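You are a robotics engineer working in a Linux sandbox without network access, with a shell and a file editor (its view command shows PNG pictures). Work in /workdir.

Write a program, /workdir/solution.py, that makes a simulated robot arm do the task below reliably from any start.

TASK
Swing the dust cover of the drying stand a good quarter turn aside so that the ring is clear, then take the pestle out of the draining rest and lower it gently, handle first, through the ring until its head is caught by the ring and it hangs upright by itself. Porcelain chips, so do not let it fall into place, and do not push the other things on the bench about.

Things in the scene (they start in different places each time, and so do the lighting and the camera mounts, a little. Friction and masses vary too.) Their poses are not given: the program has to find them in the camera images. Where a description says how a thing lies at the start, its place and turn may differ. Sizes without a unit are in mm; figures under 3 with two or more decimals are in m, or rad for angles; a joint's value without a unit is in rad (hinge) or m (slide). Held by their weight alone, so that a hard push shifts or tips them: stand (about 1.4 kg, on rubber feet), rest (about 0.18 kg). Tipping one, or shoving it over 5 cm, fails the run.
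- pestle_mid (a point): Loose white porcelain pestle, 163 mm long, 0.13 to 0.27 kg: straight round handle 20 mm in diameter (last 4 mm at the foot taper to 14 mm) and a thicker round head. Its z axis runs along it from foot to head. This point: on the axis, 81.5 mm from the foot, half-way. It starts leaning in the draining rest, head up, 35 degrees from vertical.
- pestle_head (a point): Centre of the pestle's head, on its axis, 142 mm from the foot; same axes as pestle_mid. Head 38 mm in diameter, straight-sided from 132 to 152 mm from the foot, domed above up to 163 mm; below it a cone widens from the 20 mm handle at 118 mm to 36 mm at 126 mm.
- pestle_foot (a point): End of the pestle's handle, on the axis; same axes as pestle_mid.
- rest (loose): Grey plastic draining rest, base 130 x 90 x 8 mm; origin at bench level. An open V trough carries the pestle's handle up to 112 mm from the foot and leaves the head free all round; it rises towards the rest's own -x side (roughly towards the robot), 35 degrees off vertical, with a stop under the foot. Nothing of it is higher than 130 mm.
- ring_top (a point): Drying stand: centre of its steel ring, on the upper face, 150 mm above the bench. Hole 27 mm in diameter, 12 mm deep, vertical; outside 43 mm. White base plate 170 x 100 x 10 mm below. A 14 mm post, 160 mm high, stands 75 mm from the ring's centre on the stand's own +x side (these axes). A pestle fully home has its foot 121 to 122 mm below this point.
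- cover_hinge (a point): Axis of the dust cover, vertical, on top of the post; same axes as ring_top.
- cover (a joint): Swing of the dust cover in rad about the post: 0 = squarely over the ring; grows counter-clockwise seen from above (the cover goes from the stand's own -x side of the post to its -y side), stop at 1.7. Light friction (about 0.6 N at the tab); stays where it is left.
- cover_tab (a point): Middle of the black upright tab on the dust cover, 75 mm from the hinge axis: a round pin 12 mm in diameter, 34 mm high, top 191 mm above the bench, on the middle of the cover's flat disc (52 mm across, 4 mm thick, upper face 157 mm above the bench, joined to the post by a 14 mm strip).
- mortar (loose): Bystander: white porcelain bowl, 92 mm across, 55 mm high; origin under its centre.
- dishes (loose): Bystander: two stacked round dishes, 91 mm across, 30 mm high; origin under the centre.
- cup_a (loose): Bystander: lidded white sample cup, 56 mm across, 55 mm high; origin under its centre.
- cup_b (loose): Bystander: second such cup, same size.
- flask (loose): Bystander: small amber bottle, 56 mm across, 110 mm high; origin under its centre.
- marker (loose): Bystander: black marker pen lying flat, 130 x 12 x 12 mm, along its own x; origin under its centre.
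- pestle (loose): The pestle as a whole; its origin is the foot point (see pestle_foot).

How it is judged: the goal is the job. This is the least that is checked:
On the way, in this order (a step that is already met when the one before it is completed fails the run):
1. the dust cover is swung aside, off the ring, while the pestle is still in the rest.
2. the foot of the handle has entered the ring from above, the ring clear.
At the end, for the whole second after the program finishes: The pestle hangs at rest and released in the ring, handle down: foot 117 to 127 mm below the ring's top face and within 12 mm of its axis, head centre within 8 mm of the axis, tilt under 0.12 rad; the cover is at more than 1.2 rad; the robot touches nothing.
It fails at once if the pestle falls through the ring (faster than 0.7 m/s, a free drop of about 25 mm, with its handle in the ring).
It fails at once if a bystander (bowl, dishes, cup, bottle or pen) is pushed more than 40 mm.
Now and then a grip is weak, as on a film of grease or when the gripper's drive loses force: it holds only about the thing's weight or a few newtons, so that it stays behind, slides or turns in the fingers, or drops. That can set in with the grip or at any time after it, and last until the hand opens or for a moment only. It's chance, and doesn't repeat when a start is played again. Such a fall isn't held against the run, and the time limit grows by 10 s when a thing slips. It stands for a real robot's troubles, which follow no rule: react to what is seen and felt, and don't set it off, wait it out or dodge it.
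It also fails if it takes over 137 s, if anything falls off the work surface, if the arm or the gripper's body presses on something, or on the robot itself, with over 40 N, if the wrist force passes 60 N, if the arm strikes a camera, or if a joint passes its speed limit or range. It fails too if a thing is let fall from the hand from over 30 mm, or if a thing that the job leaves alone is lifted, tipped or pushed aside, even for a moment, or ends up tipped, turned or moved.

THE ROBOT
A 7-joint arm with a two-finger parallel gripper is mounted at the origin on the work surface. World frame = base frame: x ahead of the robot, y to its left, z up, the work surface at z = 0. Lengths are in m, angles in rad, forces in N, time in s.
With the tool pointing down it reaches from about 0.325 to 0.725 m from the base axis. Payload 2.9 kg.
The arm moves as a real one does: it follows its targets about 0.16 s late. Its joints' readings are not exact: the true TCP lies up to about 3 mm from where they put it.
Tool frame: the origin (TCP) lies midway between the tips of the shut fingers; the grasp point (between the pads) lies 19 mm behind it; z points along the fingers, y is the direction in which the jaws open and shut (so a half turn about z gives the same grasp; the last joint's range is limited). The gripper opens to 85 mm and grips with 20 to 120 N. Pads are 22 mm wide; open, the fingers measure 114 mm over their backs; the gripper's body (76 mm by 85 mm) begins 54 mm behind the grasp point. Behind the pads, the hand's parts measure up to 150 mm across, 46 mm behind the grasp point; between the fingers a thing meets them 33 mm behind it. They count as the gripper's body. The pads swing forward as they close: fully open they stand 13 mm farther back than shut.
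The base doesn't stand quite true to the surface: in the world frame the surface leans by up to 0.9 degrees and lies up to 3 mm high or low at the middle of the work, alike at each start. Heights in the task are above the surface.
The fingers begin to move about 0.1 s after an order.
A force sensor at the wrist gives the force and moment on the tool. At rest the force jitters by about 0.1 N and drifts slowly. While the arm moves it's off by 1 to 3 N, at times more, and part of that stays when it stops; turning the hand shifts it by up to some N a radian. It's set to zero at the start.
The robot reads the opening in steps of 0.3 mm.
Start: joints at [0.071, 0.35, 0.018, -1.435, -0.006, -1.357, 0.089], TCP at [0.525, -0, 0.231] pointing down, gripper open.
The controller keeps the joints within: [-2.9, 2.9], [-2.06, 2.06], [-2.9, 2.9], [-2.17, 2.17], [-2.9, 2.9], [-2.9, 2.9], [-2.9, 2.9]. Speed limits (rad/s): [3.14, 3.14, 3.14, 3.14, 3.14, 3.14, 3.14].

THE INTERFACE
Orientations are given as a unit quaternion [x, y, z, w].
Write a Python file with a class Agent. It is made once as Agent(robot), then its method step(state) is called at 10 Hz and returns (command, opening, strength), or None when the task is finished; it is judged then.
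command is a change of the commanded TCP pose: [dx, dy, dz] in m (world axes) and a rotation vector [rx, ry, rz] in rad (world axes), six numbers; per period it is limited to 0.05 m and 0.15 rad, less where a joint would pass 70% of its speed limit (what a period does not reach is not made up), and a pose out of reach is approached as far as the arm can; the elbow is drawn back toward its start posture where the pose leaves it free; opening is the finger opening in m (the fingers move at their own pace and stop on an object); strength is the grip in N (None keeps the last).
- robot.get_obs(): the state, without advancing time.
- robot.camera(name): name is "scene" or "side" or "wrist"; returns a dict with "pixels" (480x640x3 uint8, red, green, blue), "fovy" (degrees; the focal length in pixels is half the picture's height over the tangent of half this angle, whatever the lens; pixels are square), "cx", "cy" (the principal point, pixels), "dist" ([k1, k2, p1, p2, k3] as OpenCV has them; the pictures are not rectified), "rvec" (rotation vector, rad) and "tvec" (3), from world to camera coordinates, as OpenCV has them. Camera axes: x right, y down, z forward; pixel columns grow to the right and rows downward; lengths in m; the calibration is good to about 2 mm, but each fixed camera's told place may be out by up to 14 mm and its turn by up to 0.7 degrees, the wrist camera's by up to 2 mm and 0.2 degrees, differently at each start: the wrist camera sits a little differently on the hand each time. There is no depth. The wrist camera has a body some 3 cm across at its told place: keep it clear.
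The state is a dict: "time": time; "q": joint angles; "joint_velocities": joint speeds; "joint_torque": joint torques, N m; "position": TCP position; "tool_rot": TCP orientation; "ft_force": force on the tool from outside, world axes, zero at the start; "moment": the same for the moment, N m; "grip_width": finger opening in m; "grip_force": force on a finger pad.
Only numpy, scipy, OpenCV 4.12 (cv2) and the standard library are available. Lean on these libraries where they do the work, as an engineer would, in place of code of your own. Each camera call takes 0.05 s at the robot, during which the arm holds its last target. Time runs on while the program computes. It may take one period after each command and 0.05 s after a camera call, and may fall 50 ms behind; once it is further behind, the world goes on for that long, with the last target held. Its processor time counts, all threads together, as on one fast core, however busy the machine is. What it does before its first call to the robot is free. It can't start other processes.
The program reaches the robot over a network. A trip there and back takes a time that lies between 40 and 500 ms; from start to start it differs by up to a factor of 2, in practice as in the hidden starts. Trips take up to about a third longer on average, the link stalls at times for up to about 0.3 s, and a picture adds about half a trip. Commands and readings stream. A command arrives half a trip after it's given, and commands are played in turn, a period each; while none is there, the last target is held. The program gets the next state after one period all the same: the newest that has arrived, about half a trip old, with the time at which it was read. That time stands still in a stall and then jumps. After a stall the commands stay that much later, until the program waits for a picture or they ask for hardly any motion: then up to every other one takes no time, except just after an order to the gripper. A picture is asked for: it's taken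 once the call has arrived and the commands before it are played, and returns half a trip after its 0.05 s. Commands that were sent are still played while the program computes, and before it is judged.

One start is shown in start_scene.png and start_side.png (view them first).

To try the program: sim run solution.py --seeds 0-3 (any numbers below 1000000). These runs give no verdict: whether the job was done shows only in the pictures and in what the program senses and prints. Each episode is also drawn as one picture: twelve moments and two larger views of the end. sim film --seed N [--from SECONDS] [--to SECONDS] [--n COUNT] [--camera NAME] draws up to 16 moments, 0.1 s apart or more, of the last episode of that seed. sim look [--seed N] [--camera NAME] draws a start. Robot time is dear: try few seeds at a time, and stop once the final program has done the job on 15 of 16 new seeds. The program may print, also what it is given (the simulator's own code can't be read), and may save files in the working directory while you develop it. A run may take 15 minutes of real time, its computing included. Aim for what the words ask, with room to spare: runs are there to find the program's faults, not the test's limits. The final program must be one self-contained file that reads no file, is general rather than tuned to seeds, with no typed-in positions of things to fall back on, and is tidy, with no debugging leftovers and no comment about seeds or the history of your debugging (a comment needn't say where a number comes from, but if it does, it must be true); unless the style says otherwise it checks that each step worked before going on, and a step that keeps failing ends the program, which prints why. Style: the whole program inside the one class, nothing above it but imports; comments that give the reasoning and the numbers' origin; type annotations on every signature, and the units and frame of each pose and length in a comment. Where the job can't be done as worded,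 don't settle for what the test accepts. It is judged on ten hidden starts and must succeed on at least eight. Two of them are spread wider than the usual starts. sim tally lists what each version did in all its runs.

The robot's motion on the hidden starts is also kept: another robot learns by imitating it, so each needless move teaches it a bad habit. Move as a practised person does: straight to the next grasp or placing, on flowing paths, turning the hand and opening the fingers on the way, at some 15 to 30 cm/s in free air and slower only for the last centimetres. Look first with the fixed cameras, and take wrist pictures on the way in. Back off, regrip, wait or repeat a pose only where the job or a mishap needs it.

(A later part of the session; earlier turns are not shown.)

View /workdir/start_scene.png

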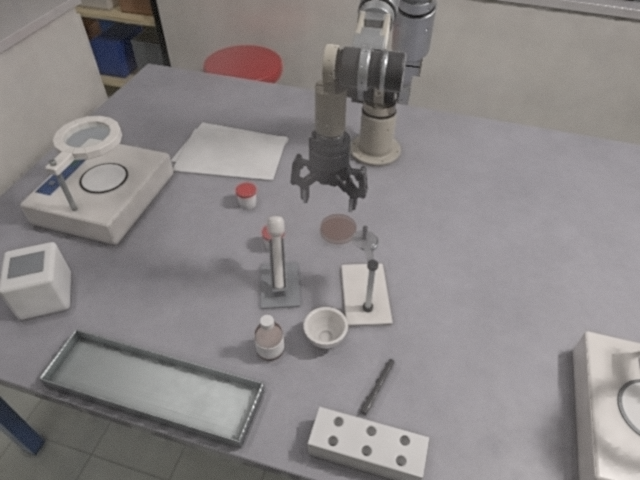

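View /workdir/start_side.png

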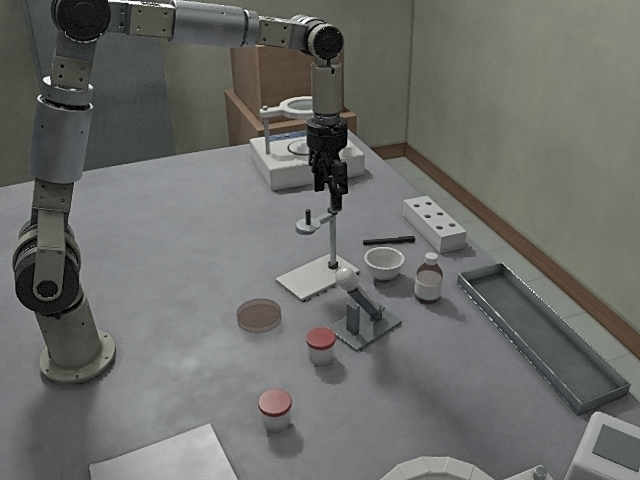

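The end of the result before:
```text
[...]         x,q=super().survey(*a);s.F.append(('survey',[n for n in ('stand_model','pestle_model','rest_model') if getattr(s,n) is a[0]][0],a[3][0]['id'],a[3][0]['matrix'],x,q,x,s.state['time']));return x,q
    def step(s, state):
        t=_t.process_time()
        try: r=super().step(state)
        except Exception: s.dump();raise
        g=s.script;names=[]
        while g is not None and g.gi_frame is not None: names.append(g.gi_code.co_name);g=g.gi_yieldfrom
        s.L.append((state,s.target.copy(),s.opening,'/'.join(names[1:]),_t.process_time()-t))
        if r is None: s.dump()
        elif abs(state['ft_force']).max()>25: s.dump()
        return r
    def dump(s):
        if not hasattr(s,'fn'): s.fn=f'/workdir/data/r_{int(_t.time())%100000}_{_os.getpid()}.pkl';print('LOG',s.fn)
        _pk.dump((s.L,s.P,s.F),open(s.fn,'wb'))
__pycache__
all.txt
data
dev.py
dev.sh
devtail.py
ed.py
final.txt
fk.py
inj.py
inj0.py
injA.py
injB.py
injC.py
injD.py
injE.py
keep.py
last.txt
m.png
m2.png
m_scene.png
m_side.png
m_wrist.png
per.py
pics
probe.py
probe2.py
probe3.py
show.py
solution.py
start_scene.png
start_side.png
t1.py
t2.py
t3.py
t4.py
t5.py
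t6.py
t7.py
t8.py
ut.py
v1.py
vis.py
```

```bash
cd /workdir && sed -n 224,430p solution.py
```

```bash
cd /workdir && sed -n 430,613p solution.py
```

```bash
cd /workdir && for s in 19 22; do python3 show.py phases $s; python3 show.py fits $s 0 | tail -12; done; tail -30 all.txt
```

```text
    def lower(self) -> Attempt:
        """Threads the handle through the ring and sets the head down. False if the grip is lost."""
        home = self.SEATED - self.FOOT  # m, height of the hanging foot over the ring's top
        doubtful = self.lying()  # the grip taken on the bench has the foot outside the wrist picture
        for _ in range(5):
            # Ring and pestle are measured in the same picture, so the camera's errors cancel.
            view = yield from self.look()
            if self.lost():
                break
            if doubtful:
                self.measure_from_afar()
            else:
                grasped = self.in_hand
                seen = self.measure_grip(view)
                self.measure_ring(view)
                # From the wrist a turn in the pads is hard to judge, so the fixed cameras settle a doubt.
                if seen and self.sits_as(grasped):
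                    self.in_hand = (self.in_hand + grasped) / 2
                elif self.measure_from_afar() and self.sits_as(grasped):
                    self.in_hand = grasped
                else:
                    doubtful = True
            turn = self.pose_of(np.linalg.inv(self.frame(self.stand)) @ self.frame(self.target)
                                @ self.frame(self.in_hand), 0)[3]
            hover, seat = self.at_ring(turn, self.HOVER), self.at_ring(turn, home)
            shift = hover - self.target  # too large a one cannot be made up in the 25 mm left
            if np.linalg.norm(shift[3:]) > 0.1 or np.linalg.norm(shift[:2]) > 0.012:
                print('The pestle has shifted in the fingers; setting it upright again.')
                turn, _ = self.plan_turn(self.in_hand, self.target[3])
                yield from self.move([self.at_ring(turn, self.CARRY), self.at_ring(turn, self.HOVER)], 0.15)
                continue

            descent = len(self.lifts) - 1
            # Legs as (heights of the foot over the ring in m, speed). The first lines up above the ring.
            if doubtful:  # the foot feels its way in, as a miss at speed would overload the wrist
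                legs = [((0.015, 0.005), 0.05), ((-0.008,), 0.008), ((home + 0.004,), 0.10)]
            else:
                legs = [((0.015, 0.005, home + 0.0025), 0.10)]
            clear = True
            for heights, speed in legs:
                clear = clear and (yield from self.move([self.at_ring(turn, h) for h in heights], speed, 5.0))
            if not clear and not self.lost():
                # Within 22 mm of home it is the head, slid down in the pads, that has met the ring.
                if self.target[2] - seat[2] > 0.022:
                    print('The handle caught on the ring; backing out.')
                    doubtful = True
                    yield from self.move([hover], 0.10, np.inf)
                    continue
                yield from self.hold(6)
            if (yield from self.touch_down(seat, float(np.median(self.lifts[descent:])))):
                return True
            if self.lost():
                break
            yield from self.move([hover], 0.10, np.inf)
        else:
            raise RuntimeError('the pestle could not be seated in the ring')
        print('The pestle slipped out of the fingers.')
        return False

    def touch_down(self, seat: np.ndarray, free: float) -> Attempt:
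        """Creeps down until the ring takes the weight; seat is the hand pose (world) where it should.

        free is the force (N, world z) while the hand bears the weight, which is at least 1.3 N.
        Commands and readings together lag some 0.7 s, so 3 mm/s keeps the overrun to about 2 mm,
        and that is taken back before letting go.
        """
        lowest = seat[2] - 0.005  # m, world: here the pads would meet the ring
        for _ in range(int((self.target[2] - lowest) / 0.0003) + 8):
            if self.lost():
                break
            if self.state['ft_force'][2] - free > 1.3 and self.state['position'][2] < self.target[2] + 0.005:
                yield self.command(self.raised(self.target, self.state['position'][2] - self.target[2]))
                yield from self.hold(2)
                return True
            yield self.command(self.raised(self.target, max(-0.0003, lowest - self.target[2])))
        return False

    def leave_hanging(self) -> Attempt:
        """Draws the opening hand back and checks that the pestle hangs in the ring."""
        yield from self.hold(1)
        yield from self.move([self.backed(self.target, 0.06)], 0.2, np.inf)
        view = yield from self.look()
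        hanging = np.r_[self.stand[:2], self.stand[2] + self.SEATED, self.stand[3:6], 0]
        found, match = self.locate(self.pestle_model, [hanging], self.shifts(0.004, 0.003, 0.002),
                                   (.003, .003, .003, 1e-4, .03, .03, 1), [view])
        return bool(match > 0.3 and np.linalg.norm(found[:3] - hanging[:3]) < 0.008)

    def search_bench(self) -> Motion:
        """Finds a fallen pestle among the edges that have appeared since the first pictures."""
        print('Looking for the pestle on the bench.')
        for _ in range(3):
            yield from self.hold(8)  # lets it roll out
            views = [self.picture(name) for name in ('scene', 'side')]
            for view, first in zip(views, self.first_views):
                change = view['grey'] - first['grey'] * np.median(view['grey'] / (first['grey'] + 1))
                changed = cv2.dilate((abs(change) > 12).astype(np.uint8), np.ones((7, 7), np.uint8))
                view['field'] *= changed[..., None]
            lying = np.array([0, 0, 0.019, 0, 0, -self.BENCH_LEAN, 0])  # on the head's 19 mm radius
            yaws = np.radians(np.arange(-180, 180, 7.5))
            found, match = self.survey(self.pestle_model, lying, yaws, views, 0.05)  # it may roll up to the base
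            if match > 0.4:
                self.pestle = found
                return
        raise RuntimeError('the pestle is not where it was expected, nor to be seen on the bench')

    # ---------------------------------------------------------------- choosing hand poses

    def at_tab(self, swing: float, height: float, skew: float) -> np.ndarray:
        """Hand pose (world) on the tab's axis, `height` m over the ring's top, jaws `skew` rad off the arc."""
        point = (self.frame(self.stand) @ np.r_[self.swung(np.array([0, 0, height]), swing), 1])[:3]
        yaw = self.stand[3] + swing + skew
        # Beyond 0.68 m the hand leans outwards to reach, by no more than the tab's play allows.
        lean = np.clip((np.hypot(*point[:2]) - 0.68) / self.WRIST, 0, 0.17)
        outwards = self.azimuth(point) - yaw
        return np.r_[point, yaw, lean * np.sin(outwards), -lean * np.cos(outwards)]

    def at_ring(self, turn: float, height: float) -> np.ndarray:
        """Hand pose (world) that has the foot `height` m over the ring's top, the pestle turned `turn` rad."""
        # The hand's own angle error is about as large as the bench's lean, so half of the lean seen is believed.
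        axis = self.stand[:6] * (1, 1, 1, 1, 0.5, 0.5)
        pestle = self.frame(axis) @ self.frame(np.array([0, 0, height + self.FOOT, turn, 0, 0]))
        return self.pose_of(pestle @ np.linalg.inv(self.frame(self.in_hand)), self.azimuth(self.stand))

    def lying(self) -> bool:
        """Whether the pestle was last seen on the bench rather than in the rest."""
        return bool(self.pestle[5] < -(self.REST_LEAN + self.BENCH_LEAN) / 2)

    def grip_pose(self, pitch: float) -> np.ndarray:
        """The pestle's pose in the hand frame for a grasp as planned.

        With the fingertips 10 mm past the head's centre the pads stay 6 mm above the ring. On the
        bench 7 mm keeps them above the rest's 8 mm base, beside which the pestle may have stopped.
        """
        return np.array([0, 0, 0.007 if self.lying() else 0.010, 0, 0, pitch, 0])

    def plan_grasp(self) -> tuple[np.ndarray, np.ndarray]:
        """Hand pose (world) for the grasp, jaws level and across the pestle, and the pestle's in that hand.

        What the hand does not tilt here it must tilt at the ring, so both ends are weighed. A hand
        20 degrees off the pestle's axis shares the tilt and shows the camera the whole handle; a
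        lying pestle is taken 20 degrees off vertical, which keeps the body above the 55 mm cups.
        """
        ahead = self.azimuth(self.pestle)
        best = max(self.pestle[5] + np.radians(20), -np.radians(20))
        options = []
        # The last joint (2.9 rad) follows the hand's yaw from the arm's direction, so a fallen
        # pestle may have to be taken with the hand half a turn round, which sees less of it.
        for half_turns in (0, 1) if self.lying() else (0,):
            wanted = (self.pestle[3] + half_turns * np.pi - ahead + np.pi) % (2 * np.pi) - np.pi
            yaw, sign = ahead + np.clip(wanted, -2.7, 2.7), (-1) ** half_turns
            toll = 0.5 * half_turns + 0.3 * abs(yaw - self.target[3]) + 10 * max(abs(wanted) - 2.7, 0)
            for pitch in best + np.radians(np.arange(-20, 31, 5)):
                grip = self.grip_pose(sign * (self.pestle[5] - pitch))
                pose = self.backed(np.r_[self.pestle[:3], yaw, 0, sign * pitch], -grip[2])
                # The hand comes in along its own axis and leaves straight up; both ways must be clear.
                rise = np.linspace(0, self.stand[2] + 0.04 - pose[2], 5)
                way = [self.backed(pose, d) for d in rise] + [self.raised(pose, d) for d in rise]
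                strain = self.strain(self.frame(np.array(way))).max()
                options.append((toll + strain + abs(pitch - best) + self.plan_turn(grip, yaw)[1], strain, pose, grip))
        _, strain, pose, grip = options[np.argmin([option[0] for option in options])]
        if self.lying() and strain > 3:
            raise RuntimeError('the pestle lies where the hand cannot get at its head')
        return pose, grip

    def plan_turn(self, in_hand: np.ndarray, yaw: float) -> tuple[float, float]:
        """The least awkward turn (rad, stand frame) of the upright pestle, and its cost.

        The pestle is round, so any turn will do: the one nearest to the hand's yaw (rad, world)
        is taken unless the arm could not reach it or the hand would come too near the cover.
        """
        ahead = self.azimuth(self.stand)
        yaws = np.clip(yaw + np.radians(np.arange(-270, 271, 10)), ahead - 2.4, ahead + 2.4)
        costs = 0.3 * abs(yaws - yaw)
        poses = np.zeros((len(yaws), 6))  # pestle, stand frame
        poses[:, 3] = yaws - self.stand[3]
        for height in (self.SEATED, self.FOOT + self.HOVER):
            poses[:, 2] = height
            hands = self.frame(self.stand) @ self.frame(poses) @ np.linalg.inv(self.frame(in_hand))
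            # Tall equipment lines the bench's sides, so a low wrist is kept within 0.3 m of its middle.
            _, y, z = (hands[:, :3, 3] + self.WRIST * hands[:, :3, 2]).T
            costs += self.strain(hands) + (z < 0.38) * np.maximum(abs(y) - 0.3, 0) / 0.02
        return float(poses[costs.argmin(), 3]), float(costs.min())

    def strain(self, hands: np.ndarray) -> np.ndarray:
        """Cost of hand frames (n x 4 x 4, world): 1 per 20 mm out of easy reach, or 8 mm into stand or rest."""
        # The elbow lets shoulder and wrist be about 0.40 to 0.81 m apart; 40 mm is kept in hand at each end.
        span = np.linalg.norm(hands[:, :3, 3] + self.WRIST * hands[:, :3, 2] - self.SHOULDER, axis=1)
        excess = np.maximum(0.44 - span, 0) + np.maximum(span - 0.77, 0)
        # Balls round the body, the knuckles, the camera and the flange: centre (hand frame), radius, m.
        balls = np.array([(0, 0, .095, .05), (0, .05, .065, .03), (0, -.05, .065, .03),
                          (.068, .021, .142, .03), (0, 0, .17, .05), (0, 0, .25, .05)])
        centres = np.einsum('nij,bj->nbi', hands[:, :3, :3], balls[:, :3]) + hands[:, None, :3, 3]
        # Balls up the post and on ring, disc and tab (stand frame), and along the trough (pestle frame).
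        on_stand = np.array([*((*self.HINGE[:2], z, 0.018) for z in (-0.1, -0.05, 0)), (0, 0, -0.006, 0.025),
                             *((*self.swung(np.array([0, 0, z]), self.COVER_OPEN), r)
                               for z, r in ((0.005, 0.03), (0.035, 0.015)))])
        on_rest = np.array([(-0.005, 0, z, 0.02) for z in (-0.04, -0.08)])
        overlap = np.zeros(len(hands))
        for things, frame in ((on_stand, self.frame(self.stand)), (on_rest, self.frame(self.rest))):
            gaps = np.linalg.norm(centres[:, :, None] - (things[:, :3] @ frame[:3, :3].T + frame[:3, 3]), axis=3)
            overlap = np.maximum(overlap, (balls[:, 3:] + things[:, 3] - gaps).max(axis=(1, 2)))
        return excess / 0.02 + overlap / 0.008

    # ---------------------------------------------------------------- moving

    def move(self, via: Sequence[np.ndarray], speed: float = CRUISE, limit: float = 12.0) -> Attempt:
        """Flows from the target past the hand poses `via` (world) to the last one, at `speed` m/s.
```

```text
        """Flows from the target past the hand poses `via` (world) to the last one, at `speed` m/s.

        Gives up if the grip is lost, or if the wrist force grows by over `limit` N; in that case
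        the target goes back to where the force was felt.
        """
        points = np.array([self.target, *via])
        degree = min(2, len(via))
        knots = np.r_[[0] * degree, np.linspace(0, 1, len(points) - degree + 1), [1] * degree]
        path = BSpline(knots, points, degree)(np.linspace(0, 1, 300))
        steps = np.diff(path, axis=0)
        clock = np.r_[0, np.cumsum(np.maximum(np.linalg.norm(steps[:, :3], axis=1) / speed,
                                              np.linalg.norm(steps[:, 3:], axis=1) / self.TURN_RATE))]
        pace = np.convolve(np.ones(max(2, int(np.ceil(clock[-1] / self.PERIOD)))), np.ones(self.RAMP))
        before = self.state['ft_force']
        for time in np.cumsum(pace) / pace.sum() * clock[-1]:
            last = self.target
            yield self.command(np.array([np.interp(time, clock, column) for column in path.T]))
            force = self.state['ft_force']
            if np.linalg.norm(force - before) > limit and np.linalg.norm(force) > np.linalg.norm(before):
                for pose in np.linspace(self.target, self.measured(), 5)[1:]:
                    yield self.command(pose)
                return False
            if self.lost():
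                stride = self.target - last
                if stride[2] > -0.002:  # runs out smoothly, unless it is going down onto something
                    for share in (0.7, 0.4, 0.15):
                        yield self.command(self.target + share * stride)
                return False
        return True

    def travel(self, via: Sequence[np.ndarray], speed: float = CRUISE) -> Motion:
        """A move past the hand poses `via` (world) through air that should be free."""
        if not (yield from self.move(via, speed)):
            raise RuntimeError('the hand struck something on its way')

    def hold(self, periods: int) -> Motion:
        for _ in range(periods):
            yield np.zeros(6)

    def command(self, pose: np.ndarray) -> np.ndarray:
        """The change (m and rotation vector, world) that makes the hand pose `pose` the target."""
        turn = Rotation.from_euler('ZXY', pose[3:]) * Rotation.from_euler('ZXY', self.target[3:]).inv()
        change = np.r_[pose[:3] - self.target[:3], turn.as_rotvec()]
        self.target = pose
        return change

    def measured(self) -> np.ndarray:
        """Hand pose (world) by the newest joint readings."""
        hand = np.eye(4)
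        hand[:3, :3] = Rotation.from_quat(self.state['tool_rot']).as_matrix() * (1, -1, -1)
        hand[:3, 3] = self.state['position']
        return self.pose_of(hand, self.target[3])

    def lost(self) -> bool:
        """Whether the pestle has left the fingers unbidden."""
        return self.holding and self.state['grip_width'] < self.EMPTY

    def look(self) -> Generator[np.ndarray, None, View]:
        """Takes a wrist picture at the end of a move, and checks that the arm got there."""
        view = self.picture('wrist')
        for _ in range(8):
            miss = self.measured() - self.target
            if np.linalg.norm(miss[:3]) < 0.005 and np.linalg.norm(miss[3:]) < 0.025:
                return view
            yield from self.hold(1)
        # The controller drops what it cannot reach, so its target is where the arm has stopped.
        self.target = self.measured()
        return view

    # ---------------------------------------------------------------- frames

    @staticmethod
    def frame(pose: np.ndarray) -> np.ndarray:
        """4 x 4 matrix (m) of a pose, or a stack of them for a stack of poses."""
        matrix = np.zeros((*pose.shape[:-1], 4, 4))
        matrix[..., :3, :3] = Rotation.from_euler('ZXY', pose[..., 3:6]).as_matrix()
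        matrix[..., :3, 3] = pose[..., :3]
        matrix[..., 3, 3] = 1
        return matrix

    @staticmethod
    def pose_of(matrix: np.ndarray, near: float) -> np.ndarray:
        """Pose of a 4 x 4 matrix (m), with its yaw within half a turn of `near` (rad)."""
        yaw, roll, pitch = Rotation.from_matrix(matrix[:3, :3]).as_euler('ZXY')
        return np.r_[matrix[:3, 3], near + (yaw - near + np.pi) % (2 * np.pi) - np.pi, roll, pitch]

    @staticmethod
    def azimuth(pose: np.ndarray) -> float:
        """Direction (rad, world) from the robot's base to a pose."""
        return float(np.arctan2(pose[1], pose[0]))

    @staticmethod
    def raised(pose: np.ndarray, height: float) -> np.ndarray:
        """A hand pose moved `height` m along the world's z."""
        return pose + (0, 0, height, 0, 0, 0)

    def backed(self, pose: np.ndarray, distance: float) -> np.ndarray:
        """A hand pose (world) moved `distance` m along its own z, away from the fingertips."""
        return np.r_[pose[:3] + distance * self.frame(pose)[:3, 2], pose[3:]]

    def swung(self, points: np.ndarray, swing: float) -> np.ndarray:
        """Points of the cover (m, stand frame) after a swing (rad) about the hinge."""
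        cos, sin = np.cos(swing), np.sin(swing)
        return (points - self.HINGE) @ np.array([[cos, sin, 0], [-sin, cos, 0], [0, 0, 1]]) + self.HINGE

    # ---------------------------------------------------------------- models

    def build_models(self) -> None:
        """Each model is a list of convex parts, in mm in the thing's frame; earlier parts hide later ones.

        A part's shade is 1 if it is brighter than what is round it, -1 if darker, 0 if that depends
        on the light. Sizes that the task does not give were measured in pictures, and round parts
        are made a little slimmer than given because they look faceted.
        """
        lathe, box = self.lathe, self.box
        self.stand_model = [
            (lathe([(5.8, 7), (5.8, 41)]), -1, 1.0, True),                    # tab
            (lathe([(11.6, 2), (11.6, 12)], 75), -1, 1.0, False),             # cap of the post
            (lathe([(25.7, 3), (25.7, 7)]), 0, 1.0, True),                    # disc
            (box((20, 70), (-7, 7), (3, 7)), 0, 0.5, True),                   # strip
            (lathe([(13.5, 0)]), 0, 1.0, False),                              # hole
            (lathe([(21.5, 0), (21.5, -12)]), 0, 1.0, False),                 # ring
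            (box((20, 70), (-6, 6), (-10, 0)), 0, 0.5, False),                # arm of the ring
            (lathe([(7, -130), (7, 5)], 75), 0, 0.3, False),                  # post
            (lathe([(11.5, -140), (11.5, -132)], 75), -1, 1.0, False),        # collar
            (box((-54.7, 114.7), (-49.7, 49.7), (-140,)), 1, 1.0, False)]     # top of the plate
        head = lathe([(10, -24), (17.9, -16), (18.8, -10), (18.8, 10), (16, 16), (9, 20), (0, 21)])
        handle = lathe([(7, -142), (9.9, -138), (9.9, -24)])
        self.pestle_model = [(head, 0, 1.0, False), (handle, 0, 1.0, False)]
        level = Rotation.from_euler('y', self.REST_LEAN)  # from level axes at the head to the pestle's
        trough = np.vstack([box((0,), (-17, 17), (-142, -30)), box((-18,), (0,), (-142, -30))])
        self.rest_model = [
            (head, 0, 1.0, False), (handle, 1, 1.0, False), (trough, -1, 1.0, False),
            (level.apply(box((11, 23), (-10, 10), (-136, -76))), -1, 1.0, False),   # prop
            (level.apply(box((-16, 114), (-45, 45), (-136,))), 0, 1.0, False)]      # top of the base

    @staticmethod
    def lathe(profile: Sequence[tuple[float, float]], x: float = 0.0) -> np.ndarray:
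        """Corners (m) of a round part on an upright axis at x, from (radius, z) pairs, all in mm."""
        a = np.linspace(0, 2 * np.pi, 32, endpoint=False)
        return np.vstack([np.c_[x + r * np.cos(a), r * np.sin(a), np.full(32, z)] for r, z in profile]) / 1000

    @staticmethod
    def box(xs: Sequence[float], ys: Sequence[float], zs: Sequence[float]) -> np.ndarray:
        """Corners (m) at every combination of the coordinates given in mm."""
        return np.array([(x, y, z) for x in xs for y in ys for z in zs]) / 1000

    # ---------------------------------------------------------------- seeing

    def picture(self, name: str) -> View:
        """Takes a picture, and brings the state up to date, as that takes a trip to the robot."""
        shot = self.robot.camera(name)
        self.state = self.robot.get_obs()
        # Things look two to five times smaller in the fixed cameras, so searches there are finer.
        return {**self.make_view(shot), 'scale': 1.0 if name == 'wrist' else 0.45}

    @staticmethod
    def make_view(shot: dict[str, Any]) -> View:
        """Rectifies a picture and finds its edges.

        'pose' maps the world to the camera frame (m) and 'matrix' maps it to pixels. 'field' holds
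        each pixel's edge direction, without and with its sign; an edge counts half at 2 grey levels
        a pixel, just above the noise, so faint and strong edges weigh nearly alike.
        """
        focal = 240 / np.tan(np.radians(shot['fovy']) / 2)
        lens = np.array([[focal, 0, shot['cx']], [0, focal, shot['cy']], [0, 0, 1]])
        maps = cv2.initUndistortRectifyMap(lens, np.asarray(shot['dist']), None, lens, (640, 480), cv2.CV_32FC1)
        grey = cv2.cvtColor(shot['pixels'].astype(np.float32), cv2.COLOR_RGB2GRAY)
        grey = cv2.GaussianBlur(cv2.remap(grey, *maps, cv2.INTER_LINEAR, borderMode=cv2.BORDER_REPLICATE), (0, 0), 0.8)
        gx, gy = (cv2.Sobel(grey, cv2.CV_32F, *order, scale=1 / 8) for order in ((1, 0), (0, 1)))
        gx, gy = (gx, gy) / np.sqrt(gx * gx + gy * gy + 2.0 ** 2)
        pose = np.eye(4)
        pose[:3] = np.c_[Rotation.from_rotvec(shot['rvec']).as_matrix(), shot['tvec']]
        return {'grey': grey, 'field': cv2.merge([gx * gx - gy * gy, 2 * gx * gy, gx, gy]),
                'free': np.ones_like(grey), 'pose': pose, 'matrix': lens @ pose[:3]}

    def measure_cover(self, view: View, shifts: np.ndarray, sigma: Sequence[float]) -> bool:
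        """Updates the stand's pose (world), whatever its cover's swing. False if it is not made out."""
        guesses = [np.r_[self.stand[:6], swing] for swing in np.arange(0, 1.71, 0.06)]
        found, match = self.locate(self.stand_model, guesses, shifts, sigma, [view])
        if match > 0.5:
            self.stand = found
        return match > 0.5
```

```text
open_cover/travel/move 0.0(13,2N) open_cover/move 2.7(19,2N) open_cover/hold 5.4(2,1N) look_at_pestle/travel/move 5.6(19,1N) grasp/move 8.2(12,1N) grasp/hold 10.1(5,1N) carry/move 10.6(28,8N) lower/move 14.0(21,4N) lower/touch_down 18.2(12,4N) lower/touch_down/hold 19.4(2,1N) leave_hanging/hold 19.6(1,2N) leave_hanging/move 19.7(10,5N)  20.7(1,1N)  
 q [-0.29  0.21 -0.17 -1.74 -0.04 -1.94 -0.56] [ 0.37  0.6   0.23 -1.    0.2  -0.81  0.41]
  6.2 open_cover      0.72 [482.  182.3 148.2] [-0.41   0.017  0.008  1.557] d [ 1.1 -1.3  1.4]
  8.9 look_at_pestle  0.79 [ 504.8 -200.6  136.6] [ 0.054 -0.    -0.618  0.   ] d [-1.3 -0.8  0.5]
 11.3 measure_grip    0.74 [-0.9  1.3 11.1] [-0.004 -0.006 -0.352  0.   ] d [-0.9  1.3  1.1]
 11.3 find_in_hand    0.72 [-0.9  1.3 11.4] [-0.004 -0.006 -0.352  0.   ] d [3.1 1.3 3.4]
 14.8 measure_grip    0.56 [-1.4  1.4 10.6] [ 0.001 -0.001 -0.336  0.   ] d [-0.5  0.1 -0.6]
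 14.8 find_in_hand    0.62 [-2.6  0.9  8.8] [-0.002 -0.013 -0.291  0.   ] d [1.4 0.9 2.8]
 14.8 measure_ring    0.65 [480.8 183.4 147.1] [-0.406  0.016  0.005  1.594] d [-1.2  1.1 -1.1]
 15.4 measure_from_afar 0.81 [468.2 182.6 149.1] [-0.396  0.016  0.005  1.593] d [-0.6 -0.8  2. ]
 16.0 measure_from_afar 0.78 [484.1 185.4 148.4] [-0.396  0.013  0.002  1.589] d [-0.8 -2.   1.3]
 16.0 find_in_hand    0.67 [-2.2  1.6 11.8] [-0.001 -0.001 -0.335  0.   ] d [ 1.8  1.6 -0.2]
 16.0 find_in_hand    0.67 [-2.2  1.6 11.8] [-0.001 -0.001 -0.335  0.   ] d [ 1.8  1.6 -0.2]
 21.4 leave_hanging   0.72 [480.2 182.3 166.9] [-0.406  0.006  0.022  0.   ] d [-0.6 -1.1 -0.7]
open_cover/travel/move 0.0(20,2N) open_cover/move 3.4(19,2N) open_cover/hold 6.0(2,2N) look_at_pestle/travel/move 6.2(28,2N) grasp/move 10.0(12,1N) grasp/hold 11.8(5,1N) carry/move 12.3(25,9N) search_bench/hold 15.5(8,1N) look_at_pestle/travel/move 16.3(31,2N) grasp/move 21.6(26,46N)  
 q [-0.47  0.2  -0.13 -1.98 -0.1  -1.75 -0.99] [ 0.61  0.54  0.23 -1.2   0.27 -0.91  0.15]
 10.6 locate          0.58 [ 566.1 -259.8  137.1] [ 0.389  0.    -0.627  0.   ] d [-1.7  0.3  1.2]
 10.6 look_at_pestle  0.82 [ 566.1 -259.9  136.8] [ 0.399  0.    -0.625  0.   ] d [ 0.1 -0.1 -0.4]
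 13.0 measure_grip    0.73 [-0.8  0.1  9.7] [ 0.001 -0.001 -0.352  0.   ] d [-0.8  0.1 -0.3]
 13.0 locate          0.75 [-1.   0.   9.1] [ 0.001 -0.    -0.354  0.   ] d [3.  0.  5.1]
 13.0 locate          0.61 [1.6 0.9 3.3] [-0.001  0.005  0.314  0.   ] d [1.6 0.9 3.3]
 13.0 locate          0.56 [-0.5  0.2 -5.1] [-0.004  0.01   0.373  0.   ] d [1.5 0.2 0.9]
 17.6 survey          0.85 [362.4 -28.7  18.9] [ 0.009  0.    -1.501  0.   ] d [0. 0. 0.]
 19.9 locate          0.90 [371.9 -35.   14.2] [ 0.007  0.    -1.463  0.   ] d [1.5 1.7 3.3]
 19.9 look_at_pestle  0.90 [372.2 -34.9  15. ] [ 0.006  0.    -1.451  0.   ] d [0.3 0.1 0.7]
 22.3 locate          0.75 [371.3 -36.5  14.5] [ 0.007  0.    -1.496  0.   ] d [7.1 2.4 7.6]
 22.3 locate          0.24 [363.  -36.4   3.4] [ 0.477  0.    -1.524  0.   ] d [-1.2 -1.5 -3.5]
 22.3 look_at_pestle  0.75 [371.3 -36.5  14.5] [ 0.007  0.    -1.497  0.   ] d [0. 0. 0.]
    Looking for the pestle on the bench.
seed 19 drawn, picture: /workdir/pics/film_105_19.png
1 run
seed 21: ran (36.84 s, 0.92 s of it while the program computed)
  peaks (forces smoothed over 0.04 s; joint_speed as a share of its limit): {'wrist_N': 4.63, 'joint_speed': 0.61}
  printed:
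    The pestle slipped out of the fingers.
    Looking for the pestle on the bench.
    Done: the pestle hangs in the ring.
    LOG /workdir/data/r_22237_18262.pkl
seed 22: stopped at 41.87 s: the arm or the gripper's body pressed on something with over 40 N (gripper body on cover_c3) (41.87 s, 1.0 s of it while the program computed)
  peaks (forces smoothed over 0.04 s; joint_speed as a share of its limit): {'wrist_N': 48.7, 'joint_speed': 0.47}
  printed:
    The pestle slipped out of the fingers.
    Looking for the pestle on the bench.
    LOG /workdir/data/r_22222_18263.pkl
    The grasp missed; trying again.
seed 23: ran (45.09 s, 1.15 s of it while the program computed)
  peaks (forces smoothed over 0.04 s; joint_speed as a share of its limit): {'wrist_N': 7.34, 'joint_speed': 0.46}
  printed:
    The pestle slipped out of the fingers.
    Looking for the pestle on the bench.
    The pestle has shifted in the fingers; setting it upright again.
    The pestle has shifted in the fingers; setting it upright again.
    Done: the pestle hangs in the ring.
    LOG /workdir/data/r_22246_18264.pkl
seed 21 drawn, picture: /workdir/pics/film_108_21.png
seed 22 drawn, picture: /workdir/pics/film_108_22.png
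seed 23 drawn, picture: /workdir/pics/film_108_23.png
3 run
```

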